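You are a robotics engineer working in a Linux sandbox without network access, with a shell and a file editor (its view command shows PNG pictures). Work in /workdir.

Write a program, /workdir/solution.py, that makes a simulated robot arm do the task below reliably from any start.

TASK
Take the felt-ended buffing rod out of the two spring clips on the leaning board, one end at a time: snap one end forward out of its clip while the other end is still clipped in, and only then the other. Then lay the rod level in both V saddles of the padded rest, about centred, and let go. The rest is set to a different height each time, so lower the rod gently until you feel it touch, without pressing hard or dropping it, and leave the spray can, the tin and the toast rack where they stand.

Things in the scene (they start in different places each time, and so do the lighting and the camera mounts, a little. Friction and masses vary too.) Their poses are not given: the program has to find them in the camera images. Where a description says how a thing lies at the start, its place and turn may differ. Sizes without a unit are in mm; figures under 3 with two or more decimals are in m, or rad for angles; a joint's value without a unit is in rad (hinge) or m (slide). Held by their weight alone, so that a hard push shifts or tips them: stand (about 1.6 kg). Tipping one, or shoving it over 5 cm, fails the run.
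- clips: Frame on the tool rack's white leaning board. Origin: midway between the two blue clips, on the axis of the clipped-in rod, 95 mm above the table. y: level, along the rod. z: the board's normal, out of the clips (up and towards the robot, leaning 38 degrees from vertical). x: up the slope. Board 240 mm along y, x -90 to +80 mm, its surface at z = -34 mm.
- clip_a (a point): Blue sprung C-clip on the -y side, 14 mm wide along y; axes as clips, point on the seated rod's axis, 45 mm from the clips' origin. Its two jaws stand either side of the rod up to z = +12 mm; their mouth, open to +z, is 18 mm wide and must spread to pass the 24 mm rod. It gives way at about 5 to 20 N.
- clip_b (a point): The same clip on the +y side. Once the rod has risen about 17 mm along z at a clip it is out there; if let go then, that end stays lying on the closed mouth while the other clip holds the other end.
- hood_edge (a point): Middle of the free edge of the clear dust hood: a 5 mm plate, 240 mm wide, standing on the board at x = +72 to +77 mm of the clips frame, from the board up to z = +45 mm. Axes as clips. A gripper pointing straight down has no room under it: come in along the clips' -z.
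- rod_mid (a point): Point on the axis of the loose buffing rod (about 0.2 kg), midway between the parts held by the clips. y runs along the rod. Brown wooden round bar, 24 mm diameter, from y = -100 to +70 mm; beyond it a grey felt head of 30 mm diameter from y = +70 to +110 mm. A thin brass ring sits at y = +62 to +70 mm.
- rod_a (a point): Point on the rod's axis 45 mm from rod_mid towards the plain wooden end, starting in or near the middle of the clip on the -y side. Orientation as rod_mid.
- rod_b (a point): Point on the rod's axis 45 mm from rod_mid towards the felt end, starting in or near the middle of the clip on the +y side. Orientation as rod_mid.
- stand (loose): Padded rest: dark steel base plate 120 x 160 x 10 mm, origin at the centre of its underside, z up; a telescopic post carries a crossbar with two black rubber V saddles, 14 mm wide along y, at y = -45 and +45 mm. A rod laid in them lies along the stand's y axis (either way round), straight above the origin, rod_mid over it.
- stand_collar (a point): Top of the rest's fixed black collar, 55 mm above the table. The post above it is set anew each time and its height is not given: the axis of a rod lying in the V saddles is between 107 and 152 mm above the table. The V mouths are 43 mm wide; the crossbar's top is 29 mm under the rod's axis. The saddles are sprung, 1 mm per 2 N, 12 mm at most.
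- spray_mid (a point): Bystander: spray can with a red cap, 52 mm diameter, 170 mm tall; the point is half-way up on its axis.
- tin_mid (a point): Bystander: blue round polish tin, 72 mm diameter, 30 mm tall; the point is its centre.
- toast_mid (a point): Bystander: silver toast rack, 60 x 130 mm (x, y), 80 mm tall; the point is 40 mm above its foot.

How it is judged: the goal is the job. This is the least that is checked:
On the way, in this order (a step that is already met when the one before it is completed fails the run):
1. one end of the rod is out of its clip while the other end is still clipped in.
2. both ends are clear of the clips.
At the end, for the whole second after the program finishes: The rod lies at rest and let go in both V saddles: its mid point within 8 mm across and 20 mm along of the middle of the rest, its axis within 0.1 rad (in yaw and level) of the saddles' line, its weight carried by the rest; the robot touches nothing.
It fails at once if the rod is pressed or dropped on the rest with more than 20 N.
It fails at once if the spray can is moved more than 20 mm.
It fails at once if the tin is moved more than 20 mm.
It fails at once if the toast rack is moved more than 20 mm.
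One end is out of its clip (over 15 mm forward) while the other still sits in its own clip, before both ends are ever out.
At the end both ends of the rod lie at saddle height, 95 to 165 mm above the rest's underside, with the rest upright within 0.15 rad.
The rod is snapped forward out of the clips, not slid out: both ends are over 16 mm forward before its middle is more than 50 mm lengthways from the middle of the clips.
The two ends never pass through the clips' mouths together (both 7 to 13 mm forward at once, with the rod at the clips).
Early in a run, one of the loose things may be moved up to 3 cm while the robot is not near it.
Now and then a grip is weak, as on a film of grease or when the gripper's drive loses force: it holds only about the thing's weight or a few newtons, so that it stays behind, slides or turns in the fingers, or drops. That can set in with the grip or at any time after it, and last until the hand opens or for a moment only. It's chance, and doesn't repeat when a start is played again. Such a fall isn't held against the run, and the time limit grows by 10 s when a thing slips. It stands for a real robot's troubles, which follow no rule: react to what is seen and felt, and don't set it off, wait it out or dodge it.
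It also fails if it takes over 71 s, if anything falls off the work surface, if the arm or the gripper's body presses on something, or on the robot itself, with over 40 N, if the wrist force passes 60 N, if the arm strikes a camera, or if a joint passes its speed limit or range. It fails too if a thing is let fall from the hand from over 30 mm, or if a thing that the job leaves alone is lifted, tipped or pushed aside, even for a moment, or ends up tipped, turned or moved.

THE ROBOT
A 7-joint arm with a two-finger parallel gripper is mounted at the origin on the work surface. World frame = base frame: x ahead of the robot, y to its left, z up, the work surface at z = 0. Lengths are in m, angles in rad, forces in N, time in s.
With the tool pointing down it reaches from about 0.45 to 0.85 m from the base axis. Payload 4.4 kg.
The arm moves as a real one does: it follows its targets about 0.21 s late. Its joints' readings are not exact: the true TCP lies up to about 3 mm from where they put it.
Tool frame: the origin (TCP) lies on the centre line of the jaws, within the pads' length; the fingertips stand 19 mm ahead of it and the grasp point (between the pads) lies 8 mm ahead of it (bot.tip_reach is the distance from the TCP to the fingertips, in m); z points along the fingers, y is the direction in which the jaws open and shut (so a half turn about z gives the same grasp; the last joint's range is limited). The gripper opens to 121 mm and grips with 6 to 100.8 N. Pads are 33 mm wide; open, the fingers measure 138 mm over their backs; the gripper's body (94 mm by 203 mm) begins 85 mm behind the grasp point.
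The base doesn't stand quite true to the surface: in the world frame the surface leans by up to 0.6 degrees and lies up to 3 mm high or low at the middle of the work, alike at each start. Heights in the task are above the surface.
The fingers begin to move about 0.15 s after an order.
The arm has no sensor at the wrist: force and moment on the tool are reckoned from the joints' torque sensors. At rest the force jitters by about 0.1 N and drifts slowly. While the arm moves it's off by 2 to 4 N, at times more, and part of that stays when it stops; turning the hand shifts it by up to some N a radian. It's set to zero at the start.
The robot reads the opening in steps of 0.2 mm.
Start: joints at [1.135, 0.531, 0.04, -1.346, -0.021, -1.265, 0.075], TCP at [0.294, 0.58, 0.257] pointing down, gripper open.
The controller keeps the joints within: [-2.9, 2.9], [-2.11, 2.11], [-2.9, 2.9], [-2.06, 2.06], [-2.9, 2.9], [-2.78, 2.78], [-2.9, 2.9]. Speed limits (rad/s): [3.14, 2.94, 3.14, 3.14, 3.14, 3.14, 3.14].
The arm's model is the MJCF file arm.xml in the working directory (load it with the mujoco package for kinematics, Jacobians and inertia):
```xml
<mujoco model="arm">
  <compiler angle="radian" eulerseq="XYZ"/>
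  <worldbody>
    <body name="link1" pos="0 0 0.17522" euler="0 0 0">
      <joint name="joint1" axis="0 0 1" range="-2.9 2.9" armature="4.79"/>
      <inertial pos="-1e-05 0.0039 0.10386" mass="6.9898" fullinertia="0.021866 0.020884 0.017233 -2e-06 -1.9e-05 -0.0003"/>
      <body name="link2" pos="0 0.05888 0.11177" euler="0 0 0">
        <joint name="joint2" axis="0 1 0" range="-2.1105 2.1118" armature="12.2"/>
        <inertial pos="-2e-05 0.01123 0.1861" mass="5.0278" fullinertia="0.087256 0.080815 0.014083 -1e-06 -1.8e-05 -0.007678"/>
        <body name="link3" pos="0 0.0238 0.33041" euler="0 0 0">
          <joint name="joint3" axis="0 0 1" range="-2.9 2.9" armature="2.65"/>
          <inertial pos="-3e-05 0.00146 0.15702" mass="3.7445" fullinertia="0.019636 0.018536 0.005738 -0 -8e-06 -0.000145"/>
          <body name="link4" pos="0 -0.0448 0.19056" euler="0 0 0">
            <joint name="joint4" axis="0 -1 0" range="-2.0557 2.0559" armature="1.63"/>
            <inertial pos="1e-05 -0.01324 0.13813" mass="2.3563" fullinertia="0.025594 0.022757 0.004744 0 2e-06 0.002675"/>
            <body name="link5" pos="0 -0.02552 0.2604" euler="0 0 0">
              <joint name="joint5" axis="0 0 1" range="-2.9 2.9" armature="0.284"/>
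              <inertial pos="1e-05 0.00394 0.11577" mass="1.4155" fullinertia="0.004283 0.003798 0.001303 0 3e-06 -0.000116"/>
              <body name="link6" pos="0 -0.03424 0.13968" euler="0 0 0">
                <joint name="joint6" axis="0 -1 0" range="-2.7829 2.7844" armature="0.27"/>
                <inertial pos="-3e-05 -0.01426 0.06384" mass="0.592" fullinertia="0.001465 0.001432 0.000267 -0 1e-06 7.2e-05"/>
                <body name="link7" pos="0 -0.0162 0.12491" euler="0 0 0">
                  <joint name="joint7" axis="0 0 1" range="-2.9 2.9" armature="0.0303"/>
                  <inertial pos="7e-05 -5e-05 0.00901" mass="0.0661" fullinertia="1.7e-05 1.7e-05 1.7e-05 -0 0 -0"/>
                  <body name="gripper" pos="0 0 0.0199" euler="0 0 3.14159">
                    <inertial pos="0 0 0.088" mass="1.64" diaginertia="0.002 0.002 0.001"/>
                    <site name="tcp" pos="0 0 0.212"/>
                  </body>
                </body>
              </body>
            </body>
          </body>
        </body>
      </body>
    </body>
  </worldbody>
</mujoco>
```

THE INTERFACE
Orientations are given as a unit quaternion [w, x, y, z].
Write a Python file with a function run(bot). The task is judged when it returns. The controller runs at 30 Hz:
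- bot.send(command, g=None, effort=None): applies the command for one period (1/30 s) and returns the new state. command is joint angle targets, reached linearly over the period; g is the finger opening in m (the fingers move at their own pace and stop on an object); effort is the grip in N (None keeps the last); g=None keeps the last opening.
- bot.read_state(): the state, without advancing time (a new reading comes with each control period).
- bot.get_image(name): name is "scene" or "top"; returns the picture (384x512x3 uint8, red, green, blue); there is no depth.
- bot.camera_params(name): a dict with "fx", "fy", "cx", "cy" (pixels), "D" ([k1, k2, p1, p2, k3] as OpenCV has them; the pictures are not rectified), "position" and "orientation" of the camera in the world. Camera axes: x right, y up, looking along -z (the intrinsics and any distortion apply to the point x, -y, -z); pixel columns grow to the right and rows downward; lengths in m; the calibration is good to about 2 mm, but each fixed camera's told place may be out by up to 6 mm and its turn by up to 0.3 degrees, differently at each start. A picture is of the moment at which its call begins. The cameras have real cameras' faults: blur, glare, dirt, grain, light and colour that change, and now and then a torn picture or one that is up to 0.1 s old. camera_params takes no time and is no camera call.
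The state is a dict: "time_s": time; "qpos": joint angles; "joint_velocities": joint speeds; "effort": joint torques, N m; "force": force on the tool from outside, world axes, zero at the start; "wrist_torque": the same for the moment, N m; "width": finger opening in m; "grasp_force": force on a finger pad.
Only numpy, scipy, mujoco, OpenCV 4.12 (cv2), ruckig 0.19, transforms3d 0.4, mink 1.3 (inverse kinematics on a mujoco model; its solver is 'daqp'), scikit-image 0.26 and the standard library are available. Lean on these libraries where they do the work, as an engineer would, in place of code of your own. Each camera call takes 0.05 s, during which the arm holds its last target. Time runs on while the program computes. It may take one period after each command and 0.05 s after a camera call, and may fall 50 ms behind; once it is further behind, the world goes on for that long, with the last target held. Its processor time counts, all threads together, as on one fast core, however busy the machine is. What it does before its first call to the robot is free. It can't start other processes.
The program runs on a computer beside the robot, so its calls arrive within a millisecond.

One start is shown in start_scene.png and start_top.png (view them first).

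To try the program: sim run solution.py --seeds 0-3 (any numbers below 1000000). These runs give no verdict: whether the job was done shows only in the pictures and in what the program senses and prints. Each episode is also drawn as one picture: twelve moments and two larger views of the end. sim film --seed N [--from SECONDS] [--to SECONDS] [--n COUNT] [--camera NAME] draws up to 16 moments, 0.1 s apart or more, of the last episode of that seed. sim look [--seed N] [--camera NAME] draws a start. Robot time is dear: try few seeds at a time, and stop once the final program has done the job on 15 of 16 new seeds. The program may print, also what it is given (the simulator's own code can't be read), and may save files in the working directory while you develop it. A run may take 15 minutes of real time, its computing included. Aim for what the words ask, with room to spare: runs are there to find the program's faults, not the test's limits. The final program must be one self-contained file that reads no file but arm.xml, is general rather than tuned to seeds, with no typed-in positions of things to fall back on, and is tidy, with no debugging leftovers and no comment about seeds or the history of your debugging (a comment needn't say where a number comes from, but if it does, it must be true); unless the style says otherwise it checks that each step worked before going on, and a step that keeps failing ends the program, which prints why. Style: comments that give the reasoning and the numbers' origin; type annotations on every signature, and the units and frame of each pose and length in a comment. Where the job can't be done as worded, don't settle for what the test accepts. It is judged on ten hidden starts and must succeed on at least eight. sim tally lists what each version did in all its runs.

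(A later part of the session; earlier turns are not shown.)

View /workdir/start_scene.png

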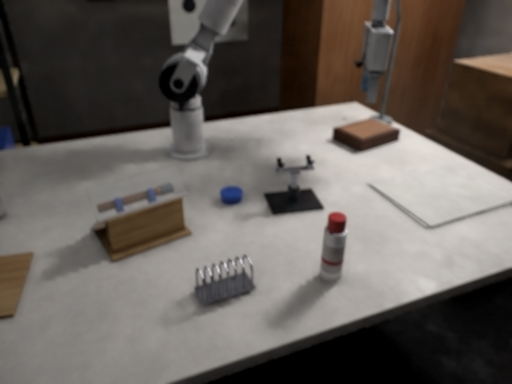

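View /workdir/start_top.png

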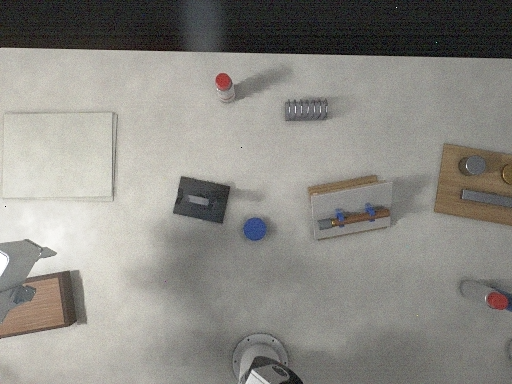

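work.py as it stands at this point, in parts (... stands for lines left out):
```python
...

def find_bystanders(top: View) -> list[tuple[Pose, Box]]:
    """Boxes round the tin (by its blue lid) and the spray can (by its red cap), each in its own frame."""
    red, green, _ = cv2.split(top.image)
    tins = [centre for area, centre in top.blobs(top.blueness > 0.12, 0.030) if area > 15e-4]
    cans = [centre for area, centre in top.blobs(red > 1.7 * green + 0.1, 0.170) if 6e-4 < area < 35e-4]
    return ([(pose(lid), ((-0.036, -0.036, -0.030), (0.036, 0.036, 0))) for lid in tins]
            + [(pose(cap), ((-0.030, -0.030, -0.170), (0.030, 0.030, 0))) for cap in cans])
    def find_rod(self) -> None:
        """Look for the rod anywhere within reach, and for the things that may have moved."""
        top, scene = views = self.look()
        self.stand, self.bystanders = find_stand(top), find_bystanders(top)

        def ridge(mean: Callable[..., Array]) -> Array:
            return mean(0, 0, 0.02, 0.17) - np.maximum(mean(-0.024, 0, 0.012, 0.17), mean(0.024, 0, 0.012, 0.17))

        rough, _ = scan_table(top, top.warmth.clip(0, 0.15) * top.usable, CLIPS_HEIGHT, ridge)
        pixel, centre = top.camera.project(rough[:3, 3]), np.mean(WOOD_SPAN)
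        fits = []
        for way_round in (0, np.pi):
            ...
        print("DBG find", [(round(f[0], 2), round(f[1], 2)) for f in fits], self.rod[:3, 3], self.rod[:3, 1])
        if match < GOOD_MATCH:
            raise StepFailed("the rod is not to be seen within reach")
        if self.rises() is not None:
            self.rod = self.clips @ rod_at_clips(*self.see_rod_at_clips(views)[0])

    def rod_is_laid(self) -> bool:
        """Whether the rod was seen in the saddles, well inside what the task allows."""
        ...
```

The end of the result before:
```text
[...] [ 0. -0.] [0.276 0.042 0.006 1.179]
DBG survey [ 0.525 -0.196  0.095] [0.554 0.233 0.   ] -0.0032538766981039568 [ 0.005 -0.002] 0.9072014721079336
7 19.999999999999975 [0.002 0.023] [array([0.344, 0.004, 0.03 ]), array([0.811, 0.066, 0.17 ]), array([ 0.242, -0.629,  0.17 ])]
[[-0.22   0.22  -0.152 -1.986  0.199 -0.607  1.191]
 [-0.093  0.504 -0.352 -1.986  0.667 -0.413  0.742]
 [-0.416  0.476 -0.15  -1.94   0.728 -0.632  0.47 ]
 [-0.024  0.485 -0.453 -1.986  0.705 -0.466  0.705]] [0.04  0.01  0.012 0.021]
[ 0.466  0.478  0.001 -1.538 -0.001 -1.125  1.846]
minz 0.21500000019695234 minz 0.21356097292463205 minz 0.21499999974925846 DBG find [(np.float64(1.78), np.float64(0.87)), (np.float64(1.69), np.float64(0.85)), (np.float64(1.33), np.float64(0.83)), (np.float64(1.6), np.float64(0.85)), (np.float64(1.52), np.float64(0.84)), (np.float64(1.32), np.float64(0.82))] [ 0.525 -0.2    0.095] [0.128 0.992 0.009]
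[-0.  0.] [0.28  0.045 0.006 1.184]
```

```bash
cd /workdir; python - <<'E'
s=open('work.py').read()
s=s.replace("red, green, _ = cv2.split(top.image)","red, green, blue = cv2.split(top.image)").replace("red > 1.7 * green + 0.1","red + blue - 2 * green > 0.3 + top.blueness.clip(0) * 9")
s=s.replace("top.blobs(red + blue - 2 * green > 0.3 + top.blueness.clip(0) * 9, 0.170)","top.blobs(pure_red, 0.170)").replace("    tins = [","    pure_red = red - green - abs(green - blue) > 0.3  # wood is yellower\n    tins = [")
s=s.replace('''        if self.rises() is not None:
            self.rod = self.clips @ rod_at_clips(*self.see_rod_at_clips(views)[0])
''','')
s=s.replace('''find_stand(top), find_bystanders(top)

''','''find_stand(top), find_bystanders(top)
        values, match = self.see_rod_at_clips(views)
        if match[0] > 0.7:
            self.rod = self.clips @ rod_at_clips(*values)
            return

''')
open('work.py','w').write(s)
E
cat work.py hook.py > dev.py; sim run dev.py --seeds 0-1
```

```text
seed 0: ran (35.41 s, 1.84 s of it while the program computed)
  peaks (forces smoothed over 0.04 s; joint_speed as a share of its limit): {'wrist_N': 16.27, 'joint_speed': 0.35}
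  printed:
    DBG survey [0.5921 0.2476 0.095 ] [ 0.6012 -0.1522  0.    ] 0.00675803541557145 [-0.002  -0.0102] 0.8830542436280007
    DBG grasp 0.0 [0. 0.] 25.999999999999996 [ 0.9113  0.4171 -0.2975 -1.8573 -0.3985 -0.6313 -0.3788] [array([0.023, 0.002]), array([0.023, 0.023])]
    DBG close -1.2761311081023761e-05 32 0.023 89.97577853500843 [-3.5939  0.1053  1.5939]
    DBG peel 8.9917 [0.023 0.002] 0.0065240828918051805 [0.0224 0.0018] [0.8479 0.8022] 0.023 89.97643813490868
    DBG peel 11.6083 [0.023 0.023] 0.007493773652298732 [0.0229 0.0232] [0.8297 0.8554] 0.023 89.97597578912973
    DBG stand 13.5583 [ 0.0026 -0.0166  0.    ] [0.0004 0.0001 0.    ]
    DBG inhand 16.8333 [ 0.0068  0.     -0.    ] [-0.      0.0004  0.013 ] [0.0591 0.9172]
    DBG lateral (array([0.0041]), array([0.0636])) [0.9909 0.1343 0.    ]
    DBG touch 27.7333 [ 0.6052 -0.1756  0.1071] [-0.6187  0.3733  2.596 ]
    DBG find [(1.56, 0.8), (1.63, 0.81), (1.27, 0.77), (1.4, 0.77), (1.47, 0.79), (1.27, 0.77)] [ 0.6042 -0.1703  0.1048] [-0.1276  0.9918  0.0025]
    DBG laid [ 0.0002 -0.0009  0.1048] [0.005  1.     0.0025]
    Done: the rod lies in the saddles.
    data/run_494086.pkl
seed 1: ran (46.18 s, 2.02 s of it while the program computed)
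  peaks (forces smoothed over 0.04 s; joint_speed as a share of its limit): {'wrist_N': 16.33, 'joint_speed': 0.33}
  printed:
    DBG survey [ 0.6356 -0.2144  0.095 ] [ 0.6552  0.2418 -0.    ] 0.0014586240375423064 [0.0019 0.0052] 0.7817303576235941
    DBG grasp 0.0 [0. 0.] 32.0 [-0.6854  0.3294  0.2109 -1.8587  0.5518 -0.6135  0.4092] [array([0.023, 0.002]), array([0.023, 0.023])]
    DBG close -0.001413144611492421 42 0.023 89.94541637599468 [-5.3671  0.4661 11.3312]
    DBG peel 10.3583 [0.023 0.002] 0.00312515567901638 [0.0004 0.0004] [0.8209 0.6331] 0.022600000000000002 89.55690935254097
    10.4 s: the rod slipped in the fingers and stayed in its clip
    DBG laid [-0.0234 -0.4448  0.0951] [-0.3025  0.9532  0.0025]
    DBG grasp 15.6917 [-0.      0.0002] 32.0004171556358 [-0.686   0.3323  0.2121 -1.8542  0.551  -0.6174  0.41  ] [array([0.023, 0.002]), array([0.023, 0.023])]
    DBG close -0.00017161841300186004 36 0.023 89.93933938443661 [-1.6568  1.6929  5.9365]
    DBG peel 25.8 [0.023 0.002] 0.008106606376658318 [0.0218 0.0016] [0.8358 0.5932] 0.023 89.93696551769972
    DBG peel 28.4167 [0.023 0.023] 0.0036083438114826527 [0.0226 0.0243] [0.805  0.5816] 0.023 89.94169056415558
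    DBG stand 30.4 [ 0. -0.  0.] [-0.0005  0.      0.    ]
    DBG inhand 33.8083 [-0.003  -0.      3.1416] [-0.0033  0.0008  0.0068] [0.7816 0.8855]
    DBG lateral (array([-0.0019]), array([0.8027])) [ 0.9991 -0.0433  0.    ]
    DBG touch 39.5333 [0.6797 0.2353 0.1485] [2.5883 2.9198 3.3482]
    DBG find [(1.45, 0.81), (1.25, 0.75), (1.59, 0.84), (1.26, 0.76)] [0.6805 0.2311 0.1447] [-0.0609 -0.998  -0.0163]
    DBG laid [ 0.0015 -0.0012  0.1447] [-0.0181 -0.9997 -0.0163]
    Done: the rod lies in the saddles.
    data/run_476554.pkl
seed 0 drawn, picture: /workdir/pics/film_11_0.png
seed 1 drawn, picture: /workdir/pics/film_11_1.png
2 run
```

View /workdir/pics/film_11_0.png

View /workdir/pics/film_11_1.png

```bash
cd /workdir; cat > tr.py <<'E'
import pickle,sys
from work import *
np.set_printoptions(precision=1,suppress=True,linewidth=170,floatmode='fixed',sign=' ')
K=Kinematics();d=pickle.load(open(f'data/run_{sys.argv[1]}.pkl','rb'))
for r in sys.argv[2:]:
    a,b,k=map(float,r.split(','));L=[s for s in d['L'] if a<=s['time_s']<=b][::int(k)];print('--',r);H0=np.linalg.inv(K.hand(L[0]['cmd']))
    for s in L:
        H=K.hand(s['qpos']);print('%.2f'%s['time_s'],(H0@K.hand(s['cmd']))[:3,3]*1e3,(H0@H)[:3,3]*1e3,'F',s['force']@H[:3,:3],'M',(s['wrist_torque']@H[:3,:3]*10),'%.1f %.1f'%(s['width']*1e3,s['grasp_force']))
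E
python tr.py 494086 4.6,11.7,3 26.3,29.2,2;python tr.py 476554 5.7,10.4,3 38.2,41,2
```

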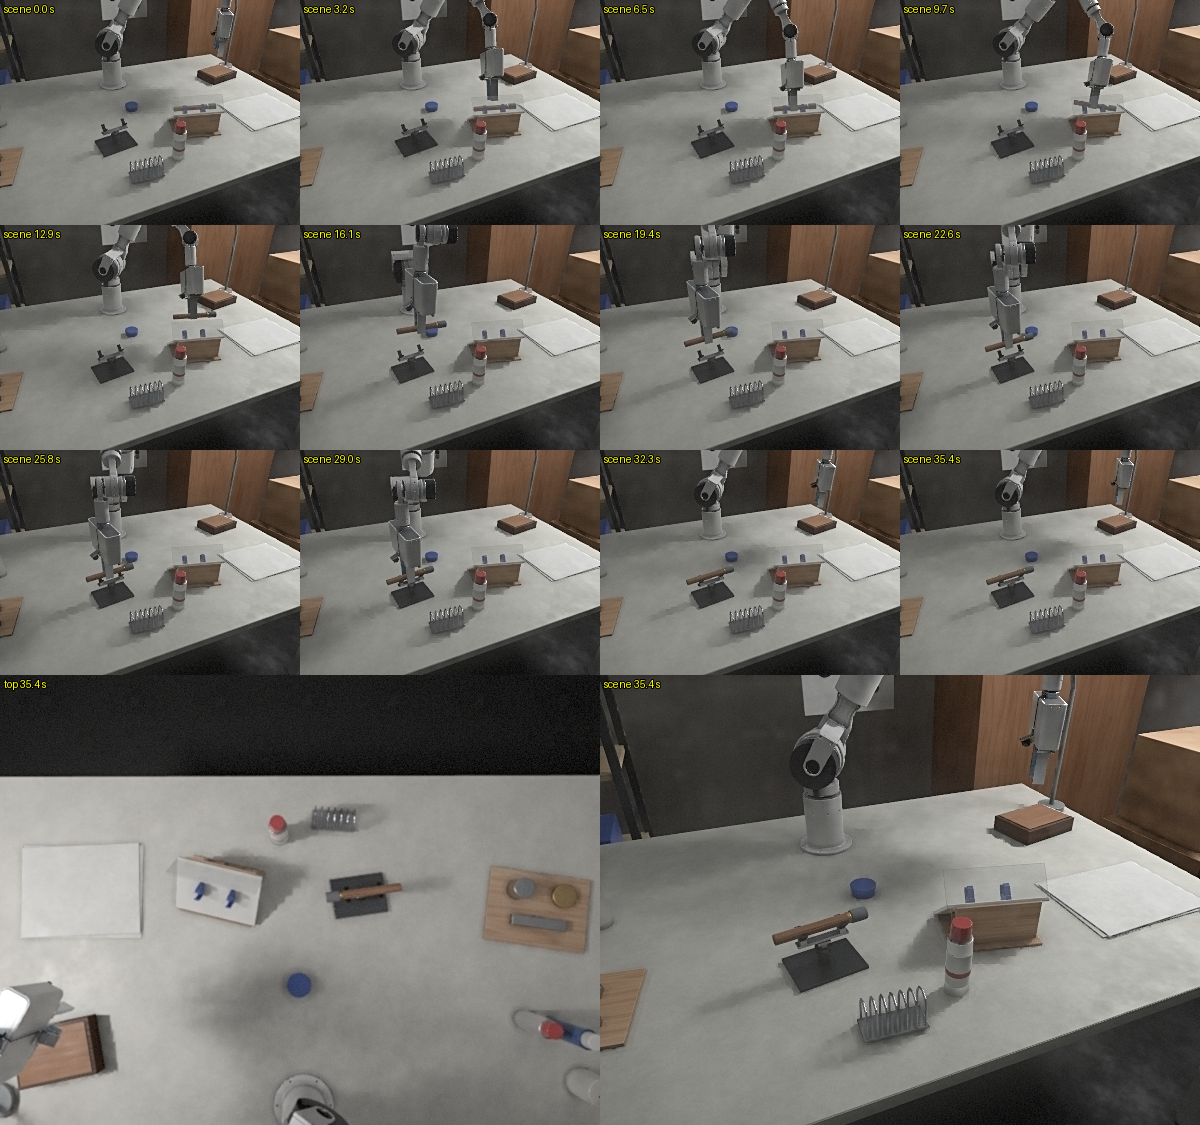

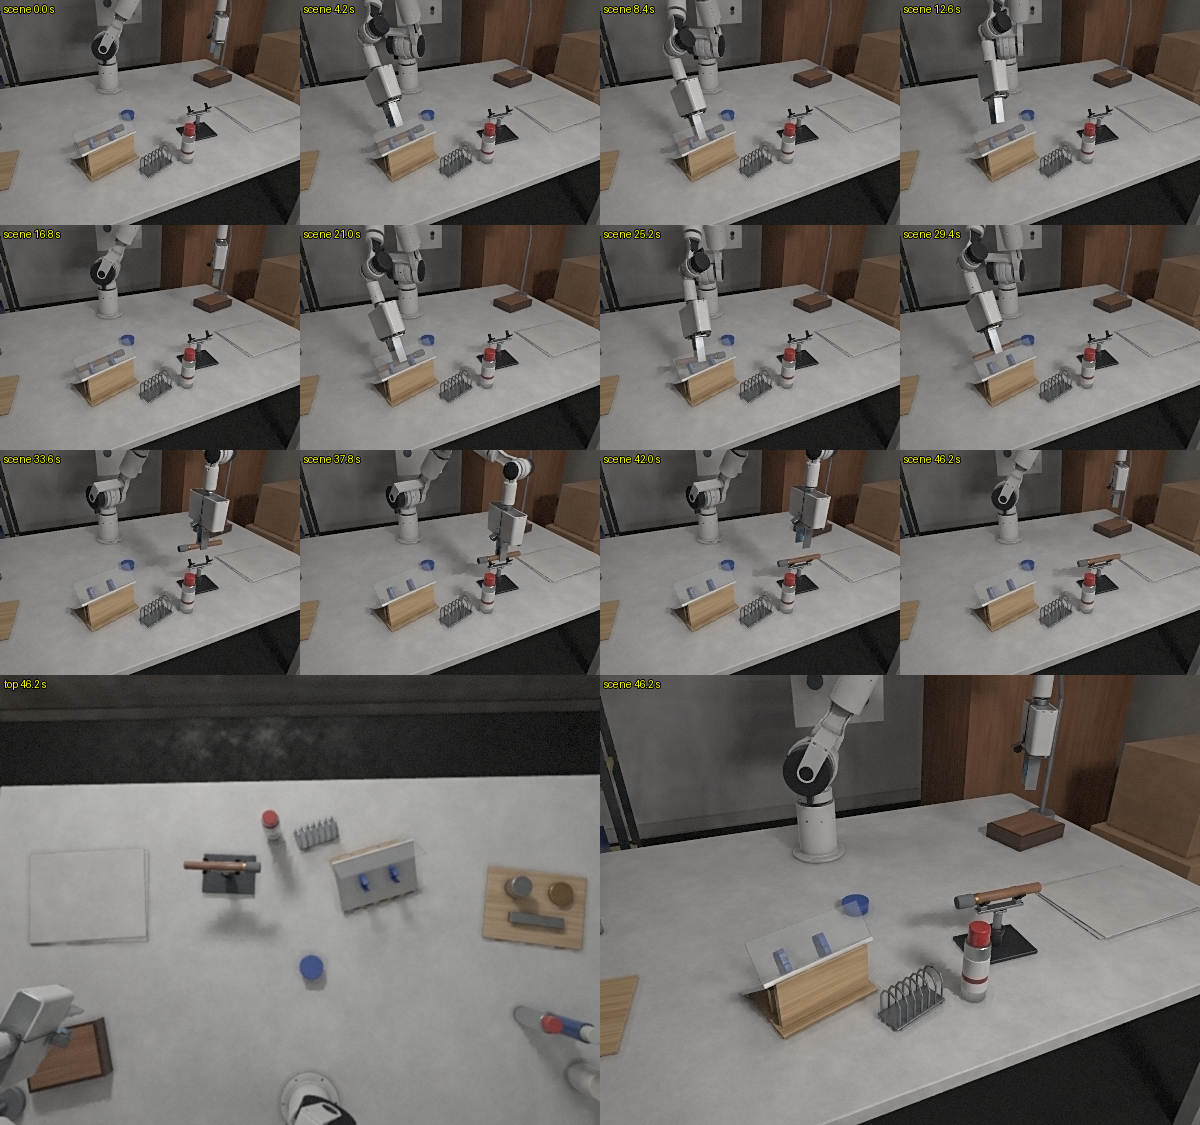

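```text
-- 4.6,11.7,3
4.62 [-0.0  0.0  0.0] [-0.1 -0.2  1.1] F [-2.1 -0.3  0.8] M [-0.5 11.4  0.5] 52.0 0.0
4.72 [-0.0  0.0  0.0] [-0.0 -0.1  0.5] F [-2.3  0.0  0.8] M [  0.0  11.6   0.3] 52.0 0.0
4.83 [-0.0  0.0  0.0] [ 0.1  0.1  0.4] F [-2.3 -0.2  0.4] M [-0.3 11.4  0.4] 52.0 0.0
4.92 [-0.0  0.0  0.0] [ 0.1  0.1  0.3] F [-2.4 -0.1  0.2] M [-0.1 11.4  0.3] 52.0 0.0
5.03 [-0.0  0.0  0.0] [ 0.0  0.1  0.2] F [-2.7 -0.3  0.2] M [-0.4 12.0  0.5] 52.0 0.0
5.12 [-0.0  0.0  0.0] [ 0.0  0.0  0.1] F [-2.5 -0.4  0.3] M [-0.7 11.6  0.6] 52.0 0.0
5.22 [-0.0  0.0  0.0] [ 0.0  0.1  0.1] F [-2.4 -0.6  0.7] M [-1.1 11.8  0.6] 50.8 0.0
5.33 [-0.0  0.0  0.0] [ 0.0 -0.0  0.0] F [-2.5 -0.5  0.3] M [-0.9 11.8  0.6] 47.2 0.0
5.42 [-0.0  0.0  0.0] [-0.0  0.0  0.0] F [-2.4 -0.6  0.6] M [-1.0 11.6  0.6] 43.2 0.0
5.53 [-0.0  0.0  0.0] [-0.0  0.0  0.0] F [-2.4 -0.7  0.5] M [-1.1 11.6  0.7] 39.2 0.0
5.62 [-0.0  0.0  0.0] [-0.0  0.0  0.0] F [-2.4 -0.6  0.5] M [-1.0 11.6  0.6] 35.2 0.0
5.72 [-0.0  0.0  0.0] [ 0.0  0.0  0.0] F [-2.3 -0.7  0.5] M [-1.1 11.5  0.6] 31.2 0.0
5.83 [-0.0  0.0  0.0] [-0.0  0.0 -0.0] F [-2.4 -0.6  0.5] M [-1.0 11.7  0.8] 27.2 0.0
5.92 [-0.0  0.0  0.0] [ 0.0  0.0  0.0] F [-4.4 -1.0  3.1] M [-1.9 17.2  1.9] 23.8 6.0
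6.03 [-0.0  0.0  0.0] [-0.0  0.0  0.0] F [-4.4 -1.1  3.1] M [-1.8 16.2  1.6] 23.8 6.0
6.12 [-0.0  0.0  0.0] [-0.1 -0.0 -0.0] F [-5.0 -1.0  3.1] M [-1.3 17.6  0.8] 23.0 90.0
6.22 [-0.0  0.0  0.0] [-0.1 -0.0 -0.0] F [-5.0 -1.0  3.2] M [-1.5 17.5  0.7] 23.0 90.0
6.33 [-0.0  0.0  0.0] [-0.1  0.0 -0.0] F [-4.9 -1.0  3.2] M [-1.4 17.5  0.7] 23.0 90.0
6.42 [-0.0  0.0  0.0] [-0.0  0.0  0.0] F [-4.9 -1.0  3.2] M [-1.4 17.7  0.7] 23.0 90.0
6.53 [-0.0  0.0  0.0] [-0.0  0.0  0.0] F [-4.9 -1.0  3.2] M [-1.4 17.5  0.7] 23.0 90.0
6.62 [-0.0  0.0  0.1] [-0.1 -0.0 -0.0] F [-4.9 -1.0  3.3] M [-1.3 17.7  0.7] 23.0 90.0
6.72 [-0.1  0.0  0.3] [-0.1  0.0 -0.0] F [-5.3 -1.2  4.1] M [-2.0 18.6  1.0] 23.0 90.0
6.83 [-0.2  0.0  0.8] [-0.1  0.0  0.0] F [-5.7 -0.5  1.9] M [  0.6  19.1   1.5] 23.0 90.0
6.92 [-0.3  0.0  1.4] [-0.0  0.0  0.2] F [-5.3  0.8  1.8] M [  3.6  18.4   1.5] 23.0 90.0
7.03 [-0.5  0.0  2.2] [ 0.3 -0.1  0.7] F [-3.9 -0.3 -4.4] M [  2.6  14.5   2.2] 23.0 90.0
7.12 [-0.6  0.0  3.0] [ 0.3 -0.1  1.0] F [ -1.7   1.9 -10.7] M [ 10.7  10.0   1.8] 23.0 90.0
7.22 [-0.8  0.1  3.8] [ 0.2 -0.1  1.5] F [ -0.1   1.8 -14.9] M [ 11.2   6.2   2.0] 23.0 90.0
7.33 [-1.0  0.1  4.6] [-0.0  0.0  2.2] F [ -0.1   0.5 -16.2] M [ 9.8  5.7  2.7] 23.0 90.0
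7.42 [-1.1  0.1  5.3] [-0.2  0.1  2.9] F [ -0.4   1.2 -15.7] M [ 11.7   6.3   2.7] 23.0 90.0
7.53 [-1.3  0.1  6.1] [-0.3  0.2  3.7] F [  1.0   2.7 -15.0] M [ 14.2   4.1   1.7] 23.0 90.0
7.62 [-1.5  0.1  6.9] [-0.5  0.3  4.5] F [ -0.3   3.3 -14.0] M [ 14.7   6.0   1.2] 23.0 90.0
7.72 [-1.6  0.1  7.7] [-0.8  0.4  5.4] F [ -1.5   3.2 -10.7] M [ 12.9   8.6   1.4] 23.0 90.0
7.83 [-1.8  0.1  8.5] [-1.1  0.5  6.4] F [-1.4  2.4 -7.7] M [ 9.4  8.9  1.2] 23.0 90.0
7.92 [-2.0  0.1  9.3] [-1.4  0.6  7.6] F [-1.3  3.2 -6.9] M [ 8.0  8.3  0.0] 23.0 90.0
8.03 [-2.1  0.1 10.0] [-1.6  0.6  8.6] F [-1.8  3.7 -3.1] M [ 7.6 10.2 -0.5] 23.0 90.0
8.12 [-2.3  0.2 10.8] [-1.9  0.8  9.5] F [-1.9  4.3 -1.3] M [ 8.0 10.5 -1.0] 23.0 90.0
8.22 [-2.4  0.2 11.5] [-2.1  0.9 10.2] F [-1.6  3.3 -1.5] M [  7.4  11.0   0.8] 23.0 90.0
8.32 [-2.5  0.2 11.9] [-2.2  0.9 10.6] F [-0.7  3.2 -4.9] M [ 10.9   8.6   1.0] 23.0 90.0
8.43 [-2.6  0.2 12.1] [-2.3  0.9 11.1] F [-1.5  4.6 -5.4] M [ 13.8   9.2   0.4] 23.0 90.0
8.53 [-2.6  0.2 12.2] [-2.5  1.1 11.5] F [-0.8  5.7 -6.6] M [15.9  7.5 -0.0] 23.0 90.0
8.62 [-2.6  0.2 12.2] [-2.5  1.0 11.8] F [-1.2  5.9 -7.3] M [ 16.2   8.5   0.1] 23.0 90.0
8.72 [-2.6  0.2 12.2] [-2.6  1.0 12.0] F [-1.4  5.9 -6.4] M [16.2  8.9 -0.0] 23.0 90.0
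8.82 [-2.6  0.2 12.2] [-2.6  1.0 12.0] F [-1.5  6.5 -6.9] M [ 17.4   9.0   0.0] 23.0 90.0
8.93 [-2.6  0.2 12.2] [-2.6  1.0 12.1] F [-1.4  6.5 -6.9] M [ 17.5   8.8   0.0] 23.0 90.0
9.38 [-2.6  0.2 12.2] [-2.6  1.0 12.1] F [-1.5  6.3 -6.9] M [ 17.0   9.2   0.2] 23.0 90.0
9.47 [-2.6  0.2 12.2] [-2.6  1.0 12.1] F [-1.6  6.2 -6.9] M [ 16.8   9.3   0.2] 23.0 90.0
9.57 [-2.7  0.2 12.5] [-2.6  1.0 12.0] F [-1.6  6.2 -6.9] M [ 16.9   9.3   0.3] 23.0 90.0
9.68 [-2.8  0.2 12.9] [-2.7  1.0 12.0] F [-0.0  4.4 -6.8] M [13.1  5.8 -0.0] 23.0 90.0
9.78 [-2.9  0.1 13.6] [-2.9  0.9 12.1] F [  1.8   4.3 -11.6] M [ 9.8  1.6 -0.8] 23.0 90.0
9.88 [-3.1  0.1 14.4] [-3.0 -0.1 12.4] F [  3.0   4.1 -13.5] M [ 7.1 -1.0 -1.7] 23.0 90.0
9.97 [-3.2  0.1 15.2] [-3.0 -1.2 12.9] F [  3.0   2.2 -15.7] M [ 2.9 -1.0 -1.1] 23.0 90.0
10.07 [-3.4  0.1 16.0] [-3.1 -1.9 13.5] F [  2.4   4.7 -17.2] M [ 5.9 -0.3 -2.6] 23.0 90.0
10.18 [-3.6  0.1 16.8] [-3.2 -2.4 14.3] F [  3.3   2.9 -16.5] M [ 2.2 -2.1 -2.4] 23.0 90.0
10.28 [-3.7  0.1 17.5] [-3.3 -2.8 15.1] F [  2.7   0.7 -15.5] M [-1.5 -0.6 -1.4] 23.0 90.0
10.38 [-3.9  0.1 18.3] [-3.4 -3.1 16.0] F [  1.1   2.4 -13.7] M [ 1.2  3.4 -1.7] 23.0 90.0
10.47 [-4.1  0.1 19.1] [-3.5 -3.3 16.9] F [ -0.3   2.3 -10.5] M [ 2.1  6.7 -1.8] 23.0 90.0
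10.57 [-4.2  0.0 19.9] [-3.7 -2.9 17.9] F [-0.6 -1.2 -6.3] M [-3.5  7.4 -0.8] 23.0 90.0
10.68 [-4.4  0.0 20.7] [-3.9 -1.8 19.0] F [-1.6 -2.3 -1.8] M [-3.7  9.6  0.4] 23.0 90.0
10.78 [-4.5  0.0 21.4] [-4.1  0.1 20.2] F [-3.2 -1.3  3.6] M [  0.6  11.8   0.2] 23.0 90.0
10.88 [-4.7  0.0 22.0] [-4.5  0.8 21.0] F [-3.4  0.4 -2.3] M [  0.8  14.0   0.4] 23.0 90.0
10.97 [-4.8  0.0 22.4] [-5.0  0.2 21.4] F [-2.7  0.3 -4.3] M [  0.4  11.8   0.2] 23.0 90.0
11.07 [-4.8  0.0 22.5] [-4.8 -0.1 21.9] F [-3.7 -0.3 -4.0] M [-0.9 13.6  0.7] 23.0 90.0
11.18 [-4.8  0.0 22.5] [-4.7 -0.2 22.2] F [-3.8 -0.9 -3.7] M [-1.8 13.9  0.9] 23.0 90.0
11.28 [-4.8  0.0 22.5] [-4.7 -0.1 22.3] F [-4.8 -1.1 -3.8] M [-2.3 15.4  1.2] 23.0 90.0
11.38 [-4.8  0.0 22.5] [-4.8  0.0 22.3] F [-4.6 -0.8 -3.6] M [-1.9 15.4  1.2] 23.0 90.0
11.47 [-4.8  0.0 22.5] [-4.9  0.1 22.4] F [-4.6 -0.6 -4.0] M [-1.5 15.0  0.9] 23.0 90.0
11.57 [-4.8  0.0 22.5] [-4.9  0.1 22.4] F [-4.3 -0.3 -3.9] M [-1.2 14.8  0.8] 23.0 90.0
-- 26.3,29.2,2
26.30 [ 0.0  0.0  0.0] [-0.0  0.0  1.6] F [-3.2  0.1 -3.8] M [-0.6  5.1  0.6] 23.0 90.0
26.37 [ 0.0 -0.0 -0.5] [ 0.0  0.0  1.1] F [-3.6 -0.3 -3.3] M [-1.0  5.9  0.6] 23.0 90.0
26.43 [ 0.0 -0.0 -1.1] [ 0.0  0.0  0.5] F [-4.2 -0.7 -2.7] M [-1.9  7.2  0.9] 23.0 90.0
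26.50 [ 0.0 -0.0 -1.6] [ 0.0 -0.0  0.0] F [-4.3 -0.2 -2.3] M [-0.9  7.5  0.6] 23.0 90.0
26.57 [ 0.0 -0.0 -2.1] [-0.0 -0.0 -0.6] F [-3.9 -0.2 -2.8] M [-0.8  6.7  0.5] 23.0 90.0
26.63 [ 0.0 -0.0 -2.7] [-0.0 -0.0 -1.1] F [-4.0 -0.5 -3.6] M [-1.6  6.4  0.8] 23.0 90.0
26.70 [ 0.0 -0.0 -3.2] [-0.0  0.0 -1.6] F [-4.1  0.1 -3.4] M [-0.5  6.6  0.4] 23.0 90.0
26.77 [ 0.0 -0.0 -3.7] [-0.0 -0.0 -2.1] F [-3.1 -0.6 -3.3] M [-1.7  5.1  0.6] 23.0 90.0
26.83 [ 0.0 -0.0 -4.3] [ 0.1 -0.0 -2.6] F [-2.8 -1.1 -2.3] M [-2.8  4.6  0.9] 23.0 90.0
26.90 [ 0.0 -0.0 -4.8] [ 0.2 -0.1 -3.1] F [-3.4 -0.9 -1.8] M [-2.4  5.5  1.0] 23.0 90.0
26.97 [ 0.0 -0.0 -5.3] [ 0.2 -0.1 -3.5] F [-3.2 -0.0 -1.3] M [-1.4  5.3  0.6] 23.0 90.0
27.03 [ 0.0 -0.0 -5.9] [ 0.3 -0.1 -4.0] F [-2.1  0.5 -0.7] M [-0.7  3.4  0.3] 23.0 90.0
27.10 [ 0.0 -0.0 -6.4] [ 0.3 -0.2 -4.5] F [-1.4  0.3 -0.5] M [-1.4  2.1  0.2] 23.0 90.0
27.17 [ 0.0 -0.0 -6.9] [ 0.4 -0.1 -5.0] F [-1.4  1.1  0.8] M [ 0.3  1.8  0.1] 23.0 90.0
27.23 [ 0.0 -0.0 -7.5] [ 0.5 -0.2 -5.5] F [-1.3  1.2  1.3] M [ 0.2  1.8 -0.1] 23.0 90.0
27.30 [ 0.5 -0.2 -5.7] [ 0.5 -0.2 -6.0] F [-1.0  0.5  1.4] M [-1.0  1.2  0.0] 23.0 90.0
27.37 [ 0.5 -0.2 -5.7] [ 0.5 -0.1 -6.3] F [-1.2  0.2  2.1] M [-1.6  1.7  0.3] 23.0 90.0
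27.43 [ 0.5 -0.2 -5.7] [ 0.5 -0.2 -6.3] F [-0.3  0.4  2.6] M [-1.2 -0.2  0.3] 23.0 90.0
27.50 [ 0.5 -0.2 -5.7] [ 0.5 -0.2 -6.3] F [-0.4  0.5  2.6] M [-0.9  0.0  0.3] 23.0 90.0
27.57 [ 0.5 -0.2 -5.7] [ 0.5 -0.2 -6.3] F [-0.5  0.4  2.7] M [-0.9  0.1  0.3] 23.0 90.0
27.63 [ 0.5 -0.2 -5.7] [ 0.5 -0.2 -6.3] F [-0.5  0.5  2.6] M [-0.8  0.1  0.3] 23.0 90.0
27.70 [ 0.5 -0.2 -5.7] [ 0.5 -0.2 -6.3] F [-0.5  0.4  2.6] M [-0.9  0.2  0.3] 23.0 90.0
27.77 [ 0.5 -0.2 -5.7] [ 0.7 -0.1 -6.3] F [ 1.6 -0.2  1.5] M [-1.4 -5.4  0.9] 23.8 6.0
27.83 [ 0.5 -0.2 -5.7] [ 0.8 -0.1 -6.2] F [ 0.4 -0.6  1.1] M [-1.6 -3.2  0.8] 23.8 6.0
27.90 [ 0.5 -0.2 -5.7] [ 0.7 -0.2 -6.1] F [ 0.2 -0.3  1.3] M [-1.0 -2.6  0.7] 23.8 6.0
27.97 [ 0.5 -0.2 -5.7] [ 0.8 -0.1 -6.0] F [-0.5 -0.6  1.1] M [-1.5 -1.1  1.0] 23.8 6.0
28.03 [ 0.5 -0.2 -5.7] [ 0.8 -0.2 -6.0] F [-0.3 -0.4  1.3] M [-1.2 -1.5  0.9] 23.8 6.0
28.10 [ 0.5 -0.2 -5.7] [ 0.8 -0.2 -5.9] F [ 0.3 -0.5  1.2] M [-1.6 -2.7  0.7] 23.8 6.0
28.17 [ 0.5 -0.2 -5.7] [ 0.7 -0.1 -5.9] F [ 0.5 -0.4  0.8] M [-1.4 -3.3  0.6] 23.8 6.0
28.23 [ 0.5 -0.2 -5.7] [ 0.8 -0.1 -5.8] F [ 0.3 -0.7  0.4] M [-1.8 -3.1  0.9] 23.8 6.0
28.30 [ 0.5 -0.2 -5.7] [ 0.6 -0.1 -5.8] F [ 0.1 -0.5  0.1] M [-1.8 -2.5  0.4] 24.4 1.7
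28.37 [ 0.5 -0.2 -5.7] [ 0.3 -0.0 -5.8] F [-0.9 -1.1  0.1] M [-2.7  0.3  0.4] 25.6 1.0
28.43 [ 0.5 -0.2 -5.7] [-0.0  0.0 -5.8] F [-1.7 -0.2 -0.8] M [-0.6  2.3  0.3] 27.0 0.4
28.50 [ 0.5 -0.2 -5.7] [-0.3  0.1 -5.8] F [-1.2  0.3 -1.4] M [ 0.5  1.3  0.2] 28.4 0.5
28.57 [ 0.5 -0.2 -5.7] [-0.3  0.1 -5.8] F [-1.2  0.1 -1.0] M [ 0.1  1.7  0.2] 29.8 0.2
28.63 [ 0.5 -0.2 -5.7] [-0.3  0.1 -5.8] F [-1.4  0.7 -0.5] M [ 0.9  2.3 -0.1] 31.2 0.0
28.70 [ 0.5 -0.2 -5.7] [-0.4  0.1 -5.8] F [-1.3  1.0 -0.4] M [ 1.5  1.9 -0.3] 33.2 0.0
28.77 [ 0.5 -0.2 -5.7] [-0.4  0.1 -5.8] F [-1.3  1.1 -0.4] M [ 1.7  1.9 -0.3] 40.6 0.0
28.83 [ 0.5 -0.2 -5.7] [-0.4  0.1 -5.8] F [-1.3  1.2 -0.5] M [ 1.8  2.2 -0.4] 48.8 0.0
28.90 [ 0.5 -0.2 -5.7] [-0.4  0.2 -5.8] F [-1.4  1.1 -0.4] M [ 1.8  2.2 -0.3] 51.2 0.0
28.97 [ 0.5 -0.2 -5.3] [-0.4  0.1 -5.8] F [-1.4  1.1 -0.4] M [ 1.8  2.2 -0.3] 51.8 0.0
29.03 [ 0.5 -0.2 -3.6] [-0.4  0.1 -5.8] F [-1.6  1.1 -0.5] M [ 1.8  2.6 -0.3] 52.0 0.0
29.10 [ 0.5 -0.2 -0.1] [-0.5  0.2 -5.5] F [-1.5  0.1 -0.6] M [ 0.0  2.5  0.2] 52.0 0.0
29.17 [ 0.5 -0.2  5.4] [-0.8  0.3 -4.6] F [-2.6  0.2 -1.4] M [ 0.1  4.1  0.2] 52.0 0.0
-- 5.7,10.4,3
5.72 [ 0.0 -0.0 -0.0] [ 0.1 -0.0  0.9] F [ 4.0 -4.4  1.6] M [  0.7 -10.3  -4.0] 52.0 0.0
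5.83 [ 0.0 -0.0 -0.0] [-0.1  0.0  0.5] F [ 3.9 -3.6  1.7] M [  0.8 -10.4  -3.7] 52.0 0.0
5.92 [ 0.0 -0.0 -0.0] [-0.1  0.1  0.3] F [ 4.2 -4.4  1.9] M [  0.8 -10.5  -4.2] 52.0 0.0
6.03 [ 0.0 -0.0 -0.0] [-0.1  0.1  0.3] F [ 4.4 -4.1  2.0] M [  0.9 -10.6  -4.3] 52.0 0.0
6.12 [ 0.0 -0.0 -0.0] [-0.1  0.0  0.1] F [ 4.3 -4.3  1.9] M [  0.8 -10.5  -4.2] 52.0 0.0
6.22 [ 0.0 -0.0 -0.0] [-0.0  0.0  0.1] F [ 4.6 -4.5  2.1] M [  0.9 -10.7  -4.5] 51.6 0.0
6.33 [ 0.0 -0.0 -0.0] [-0.0  0.0  0.1] F [ 4.9 -4.7  2.1] M [  0.8 -10.8  -4.8] 48.4 0.0
6.42 [ 0.0 -0.0 -0.0] [ 0.0  0.0  0.0] F [ 4.9 -4.8  2.2] M [  0.9 -10.6  -4.8] 44.6 0.0
6.53 [ 0.0 -0.0 -0.0] [ 0.0 -0.0 -0.0] F [ 4.8 -4.5  2.1] M [  0.9 -10.6  -4.7] 40.6 0.0
6.62 [ 0.0 -0.0 -0.0] [ 0.0  0.0  0.0] F [ 4.6 -4.7  2.1] M [  0.9 -10.5  -4.6] 36.6 0.0
6.72 [ 0.0 -0.0 -0.0] [ 0.0 -0.0 -0.0] F [ 4.6 -4.7  2.1] M [  0.7 -10.6  -4.5] 32.6 0.0
6.83 [ 0.0 -0.0 -0.0] [-0.3  0.1  0.0] F [-0.4 -6.2  1.6] M [-1.6  1.9 -4.3] 28.6 2.6
6.92 [-0.3 -0.0 -0.2] [-2.2  0.1 -0.2] F [-5.1 -5.1  1.4] M [-2.7  9.7 -2.3] 24.6 3.9
7.03 [-0.8 -0.0 -0.5] [-2.5  0.1 -0.2] F [-0.8 -4.1  5.0] M [ 0.6 -1.9 -1.6] 24.0 6.0
7.12 [-1.1 -0.0 -0.7] [-2.6  0.1 -0.2] F [ 1.0 -3.7  6.6] M [ 0.9 -5.7 -1.8] 24.0 6.0
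7.22 [-1.2 -0.0 -0.7] [-2.5  0.1 -0.3] F [ 1.9 -4.7  9.8] M [-1.7 -7.7 -1.9] 24.0 6.0
7.33 [-1.2 -0.0 -0.7] [-2.6  0.1 -0.3] F [ 2.5 -5.4 11.3] M [-2.5 -8.4 -2.0] 24.0 6.0
7.42 [-1.2 -0.0 -0.7] [-2.6  0.1 -0.4] F [ 2.9 -5.3 11.8] M [-2.6 -9.1 -1.9] 24.0 6.0
7.53 [-1.2 -0.0 -0.7] [-2.6  0.1 -0.3] F [ 2.7 -6.0 14.7] M [-4.0 -8.5 -2.5] 23.0 89.9
7.62 [-1.2 -0.0 -0.7] [-2.6  0.2 -0.3] F [ 2.6 -6.1 14.3] M [-4.1 -8.5 -2.4] 23.0 89.9
7.72 [-1.2 -0.0 -0.7] [-2.7  0.1 -0.3] F [ 2.6 -6.0 14.3] M [-4.1 -8.6 -2.3] 23.0 89.9
7.83 [-1.2 -0.0 -0.7] [-2.7  0.2 -0.3] F [ 2.6 -6.1 14.4] M [-4.0 -8.6 -2.4] 23.0 89.9
7.92 [-1.2 -0.0 -0.7] [-2.6  0.2 -0.3] F [ 2.6 -6.0 14.4] M [-4.0 -8.5 -2.4] 23.0 89.9
8.03 [-1.2 -0.0 -0.6] [-2.6  0.2 -0.3] F [ 2.5 -5.8 14.5] M [-3.7 -8.3 -2.2] 23.0 89.9
8.12 [-1.1 -0.0 -0.3] [-2.6  0.2 -0.3] F [ 0.7 -5.4 16.7] M [-2.8 -4.3 -2.8] 23.0 89.9
8.22 [-1.1 -0.0  0.2] [-2.7  0.2 -0.3] F [ 2.3 -7.0 16.2] M [-7.3 -8.2 -2.0] 23.0 89.9
8.32 [-1.0 -0.0  1.0] [-2.7  0.1 -0.3] F [ 2.3 -4.6 10.8] M [-6.1 -8.0 -1.2] 23.0 90.0
8.43 [-0.9 -0.0  1.8] [-2.7  0.0 -0.2] F [ 3.5 -3.5  5.2] M [-5.7 -7.6 -0.7] 23.0 90.0
8.53 [-0.8 -0.0  2.6] [-2.7 -0.1  0.4] F [ 0.7 -3.8  2.2] M [-6.4 -2.4  1.2] 23.0 90.0
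8.62 [-0.8 -0.0  3.4] [-2.8 -0.4  1.0] F [-0.4 -3.2 -4.9] M [-3.6 -0.5 -0.3] 23.0 90.0
8.72 [-0.7 -0.0  4.2] [-2.9 -0.7  1.7] F [-0.4 -4.8 -3.0] M [-1.7  1.4 -2.0] 23.4 37.5
8.82 [-0.6 -0.0  5.0] [-2.8 -0.8  2.5] F [-0.2 -4.2 -1.3] M [-0.8  0.8 -1.5] 23.4 35.5
8.93 [-0.5 -0.0  5.8] [-2.7 -0.8  3.4] F [-0.9 -4.3 -1.9] M [-1.6  1.6 -0.7] 23.4 35.5
9.03 [-0.4 -0.0  6.6] [-2.8 -0.7  4.2] F [-0.6 -3.4 -3.0] M [-2.6  2.4 -0.7] 23.4 35.5
9.12 [-0.3 -0.0  7.3] [-2.8 -0.8  5.0] F [-1.2 -3.1 -1.4] M [-1.3  2.8 -0.2] 23.4 35.5
9.22 [-0.3 -0.0  8.1] [-2.8 -0.7  5.8] F [-2.6 -4.8 -1.8] M [-2.3  3.9  0.1] 23.4 35.5
9.32 [-0.2 -0.0  8.9] [-2.9 -0.7  6.6] F [-2.1 -6.1 -1.4] M [-2.7  4.0 -0.5] 23.4 35.5
9.43 [-0.1 -0.0  9.7] [-2.9 -0.8  7.4] F [-1.2 -4.2 -2.4] M [-3.3  4.4 -0.7] 23.4 35.5
9.53 [-0.0 -0.0 10.5] [-2.8 -0.7  8.2] F [-2.5 -5.1 -0.4] M [-3.0  4.6 -0.1] 23.4 35.5
9.62 [ 0.1 -0.0 11.1] [-2.7 -0.6  9.1] F [-2.9 -4.7  1.1] M [-2.4  4.2  0.3] 23.4 35.5
9.72 [ 0.1 -0.0 11.5] [-2.3 -0.5 10.0] F [-3.6 -4.9  2.6] M [-2.2  6.3  0.0] 23.4 35.5
9.82 [ 0.1 -0.0 11.7] [-2.2 -0.5 10.5] F [-2.8 -3.8 -6.8] M [-1.8  8.0 -1.4] 22.6 89.6
9.93 [ 0.1 -0.0 11.7] [-2.2 -1.1 10.5] F [-2.5 -4.8 -6.1] M [-4.5  8.7 -1.2] 22.6 89.6
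10.03 [ 0.1 -0.0 11.7] [-2.2 -1.4 10.5] F [-2.9 -5.2 -6.2] M [-6.2  9.4 -0.8] 22.6 89.6
10.12 [ 0.1 -0.0 11.7] [-2.2 -1.5 10.6] F [-3.5 -4.6 -7.2] M [-6.7  9.7 -0.2] 22.6 89.6
10.22 [ 0.1 -0.0 11.7] [-2.1 -1.5 10.6] F [-3.8 -4.5 -7.8] M [-7.3 10.0 -0.0] 22.6 89.6
10.32 [ 0.1 -0.0 11.7] [-2.1 -1.5 10.6] F [-3.9 -4.5 -7.6] M [-7.4 10.3  0.1] 22.6 89.6
-- 38.2,41,2
38.20 [ 0.0  0.0  0.0] [ 0.0 -0.0  1.6] F [ 1.8  1.9 -1.8] M [ 1.0 -0.5 -1.0] 23.0 89.9
38.27 [-0.0 -0.0 -0.5] [ 0.0  0.0  1.1] F [ 3.2  2.3 -2.0] M [ 1.1 -0.9 -2.0] 23.0 89.9
38.33 [-0.0 -0.0 -1.1] [ 0.0  0.0  0.5] F [ 2.6  0.8 -2.4] M [ 0.4 -0.7 -2.0] 23.0 89.9
38.40 [-0.0 -0.0 -1.6] [ 0.0 -0.0  0.0] F [ 2.8 -0.3 -2.4] M [ 0.1 -0.7 -2.4] 23.0 89.9
38.47 [-0.0 -0.0 -2.1] [ 0.0 -0.0 -0.5] F [ 2.3  0.4 -2.1] M [ 0.5 -0.6 -1.9] 23.0 89.9
38.53 [-0.0 -0.0 -2.7] [-0.0  0.0 -1.1] F [ 1.7  1.3 -1.6] M [ 1.2 -0.6 -1.0] 23.0 89.9
38.60 [-0.0 -0.0 -3.2] [ 0.0 -0.0 -1.6] F [ 1.7  1.9 -2.0] M [ 1.0 -0.5 -1.0] 23.0 89.9
38.67 [-0.0 -0.0 -3.7] [ 0.0  0.0 -2.1] F [ 2.1  2.3 -0.9] M [ 2.0 -1.0 -1.1] 23.0 89.9
38.73 [-0.0 -0.0 -4.3] [ 0.1  0.0 -2.6] F [ 2.0  2.1  0.0] M [ 2.4 -1.3 -0.9] 23.0 89.9
38.80 [-0.0 -0.0 -4.8] [ 0.2  0.0 -3.1] F [ 2.2  2.3  0.4] M [ 2.5 -1.5 -1.0] 23.0 89.9
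38.87 [-0.0 -0.0 -5.3] [ 0.3  0.0 -3.5] F [ 2.2  2.1 -0.1] M [ 2.2 -1.6 -1.2] 23.0 89.9
38.93 [-0.0 -0.0 -5.9] [ 0.4  0.0 -3.9] F [ 2.7  2.0  0.5] M [ 2.4 -2.2 -1.5] 23.0 89.9
39.00 [-0.0 -0.0 -6.4] [ 0.4  0.1 -4.4] F [ 2.6  1.5  1.3] M [ 2.9 -2.5 -1.4] 23.0 89.9
39.07 [-0.0 -0.0 -6.9] [ 0.5  0.1 -4.9] F [ 2.9  2.3  2.1] M [ 3.6 -2.9 -1.5] 23.0 89.9
39.13 [ 0.5  0.1 -4.9] [ 0.5  0.1 -5.4] F [ 2.9  3.2  3.0] M [ 4.6 -3.5 -1.3] 23.0 89.9
39.20 [ 0.5  0.1 -4.9] [ 0.5  0.1 -5.5] F [ 2.5  3.0  3.4] M [ 4.6 -3.0 -1.1] 23.0 89.9
39.27 [ 0.5  0.1 -4.9] [ 0.5  0.1 -5.4] F [ 2.4  3.1  3.4] M [ 4.5 -3.0 -0.9] 23.0 89.9
39.33 [ 0.5  0.1 -4.9] [ 0.5  0.1 -5.5] F [ 2.6  3.1  3.3] M [ 4.6 -2.9 -1.0] 23.0 89.9
39.40 [ 0.5  0.1 -4.9] [ 0.5  0.1 -5.5] F [ 2.5  3.0  3.3] M [ 4.5 -3.1 -0.9] 23.0 89.9
39.47 [ 0.5  0.1 -4.9] [ 0.5  0.1 -5.4] F [ 2.5  3.0  3.3] M [ 4.6 -3.1 -1.0] 23.0 89.9
39.53 [ 0.5  0.1 -4.9] [ 0.5  0.1 -5.5] F [ 2.5  3.0  3.4] M [ 4.6 -2.9 -1.0] 23.0 89.9
39.60 [ 0.5  0.1 -4.9] [ 0.5  0.0 -5.4] F [ 4.4  3.3  1.6] M [ 2.1 -7.5 -0.7] 23.8 6.0
39.67 [ 0.5  0.1 -4.9] [ 0.6 -0.0 -5.5] F [ 4.4  3.6  1.7] M [ 2.4 -7.4 -0.4] 23.8 6.0
39.73 [ 0.5  0.1 -4.9] [ 0.6 -0.0 -5.4] F [ 4.1  3.6  1.5] M [ 2.5 -7.4 -0.3] 23.8 6.0
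39.80 [ 0.5  0.1 -4.9] [ 0.6 -0.0 -5.4] F [ 4.1  3.7  1.3] M [ 2.4 -7.6 -0.2] 23.8 6.0
39.87 [ 0.5  0.1 -4.9] [ 0.6 -0.0 -5.4] F [ 3.5  3.2  1.2] M [ 2.3 -7.5  0.2] 23.8 6.0
39.93 [ 0.5  0.1 -4.9] [ 0.6 -0.0 -5.3] F [ 3.9  3.3  1.1] M [ 2.6 -7.7  0.0] 23.8 6.0
40.00 [ 0.5  0.1 -4.9] [ 0.6 -0.0 -5.2] F [ 3.8  3.4  0.5] M [ 2.4 -7.7  0.0] 23.8 6.0
40.07 [ 0.5  0.1 -4.9] [ 0.6 -0.1 -5.1] F [ 3.5  2.8  0.9] M [ 1.6 -6.3  0.1] 24.0 1.2
40.13 [ 0.5  0.1 -4.9] [ 0.2 -0.1 -5.1] F [ 1.9  3.6  0.4] M [ 2.9 -2.7 -0.0] 25.0 0.5
40.20 [ 0.5  0.1 -4.9] [-0.0 -0.3 -5.1] F [ 1.5  2.5  0.6] M [ 1.5 -2.0  0.0] 26.4 0.3
40.27 [ 0.5  0.1 -4.9] [-0.1 -0.3 -5.0] F [ 1.2  2.6  0.0] M [ 1.1 -1.9  0.1] 27.8 0.3
40.33 [ 0.5  0.1 -4.9] [-0.1 -0.3 -5.1] F [ 1.0  2.6 -0.0] M [ 1.1 -1.7  0.4] 29.2 0.3
40.40 [ 0.5  0.1 -4.9] [-0.1 -0.3 -5.0] F [ 0.9  2.7  0.2] M [ 1.3 -1.6  0.5] 30.6 0.3
40.47 [ 0.5  0.1 -4.9] [-0.1 -0.3 -5.0] F [ 0.7  2.8  0.5] M [ 1.4 -0.9  0.2] 32.0 0.2
40.53 [ 0.5  0.1 -4.9] [-0.2 -0.3 -5.0] F [ 0.5  2.9  0.7] M [ 1.4 -0.3  0.3] 36.4 0.0
40.60 [ 0.5  0.1 -4.9] [-0.2 -0.3 -4.9] F [ 0.8  2.8  0.8] M [ 1.3 -0.4  0.1] 45.6 0.0
40.67 [ 0.5  0.1 -4.9] [-0.2 -0.3 -4.9] F [ 0.8  2.8  0.9] M [ 1.4 -0.4  0.1] 50.4 0.0
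40.73 [ 0.5  0.1 -4.7] [-0.1 -0.3 -4.9] F [ 0.8  2.7  0.8] M [ 1.3 -0.4  0.0] 51.6 0.0
40.80 [ 0.5  0.1 -3.8] [-0.1 -0.3 -4.9] F [ 0.8  2.9  0.8] M [ 1.4 -0.4 -0.0] 52.0 0.0
40.87 [ 0.5  0.1 -1.3] [-0.2 -0.4 -4.8] F [ 1.1  2.9  0.7] M [ 1.5 -0.5 -0.2] 52.0 0.0
40.93 [ 0.5  0.1  3.2] [-0.2 -0.4 -4.2] F [ 1.3  2.3  0.3] M [ 1.3 -0.5 -0.5] 52.0 0.0
41.00 [ 0.5  0.1  9.7] [-0.2 -0.3 -2.4] F [ 1.3  2.0 -0.8] M [ 0.3 -0.3 -0.6] 52.0 0.0
```

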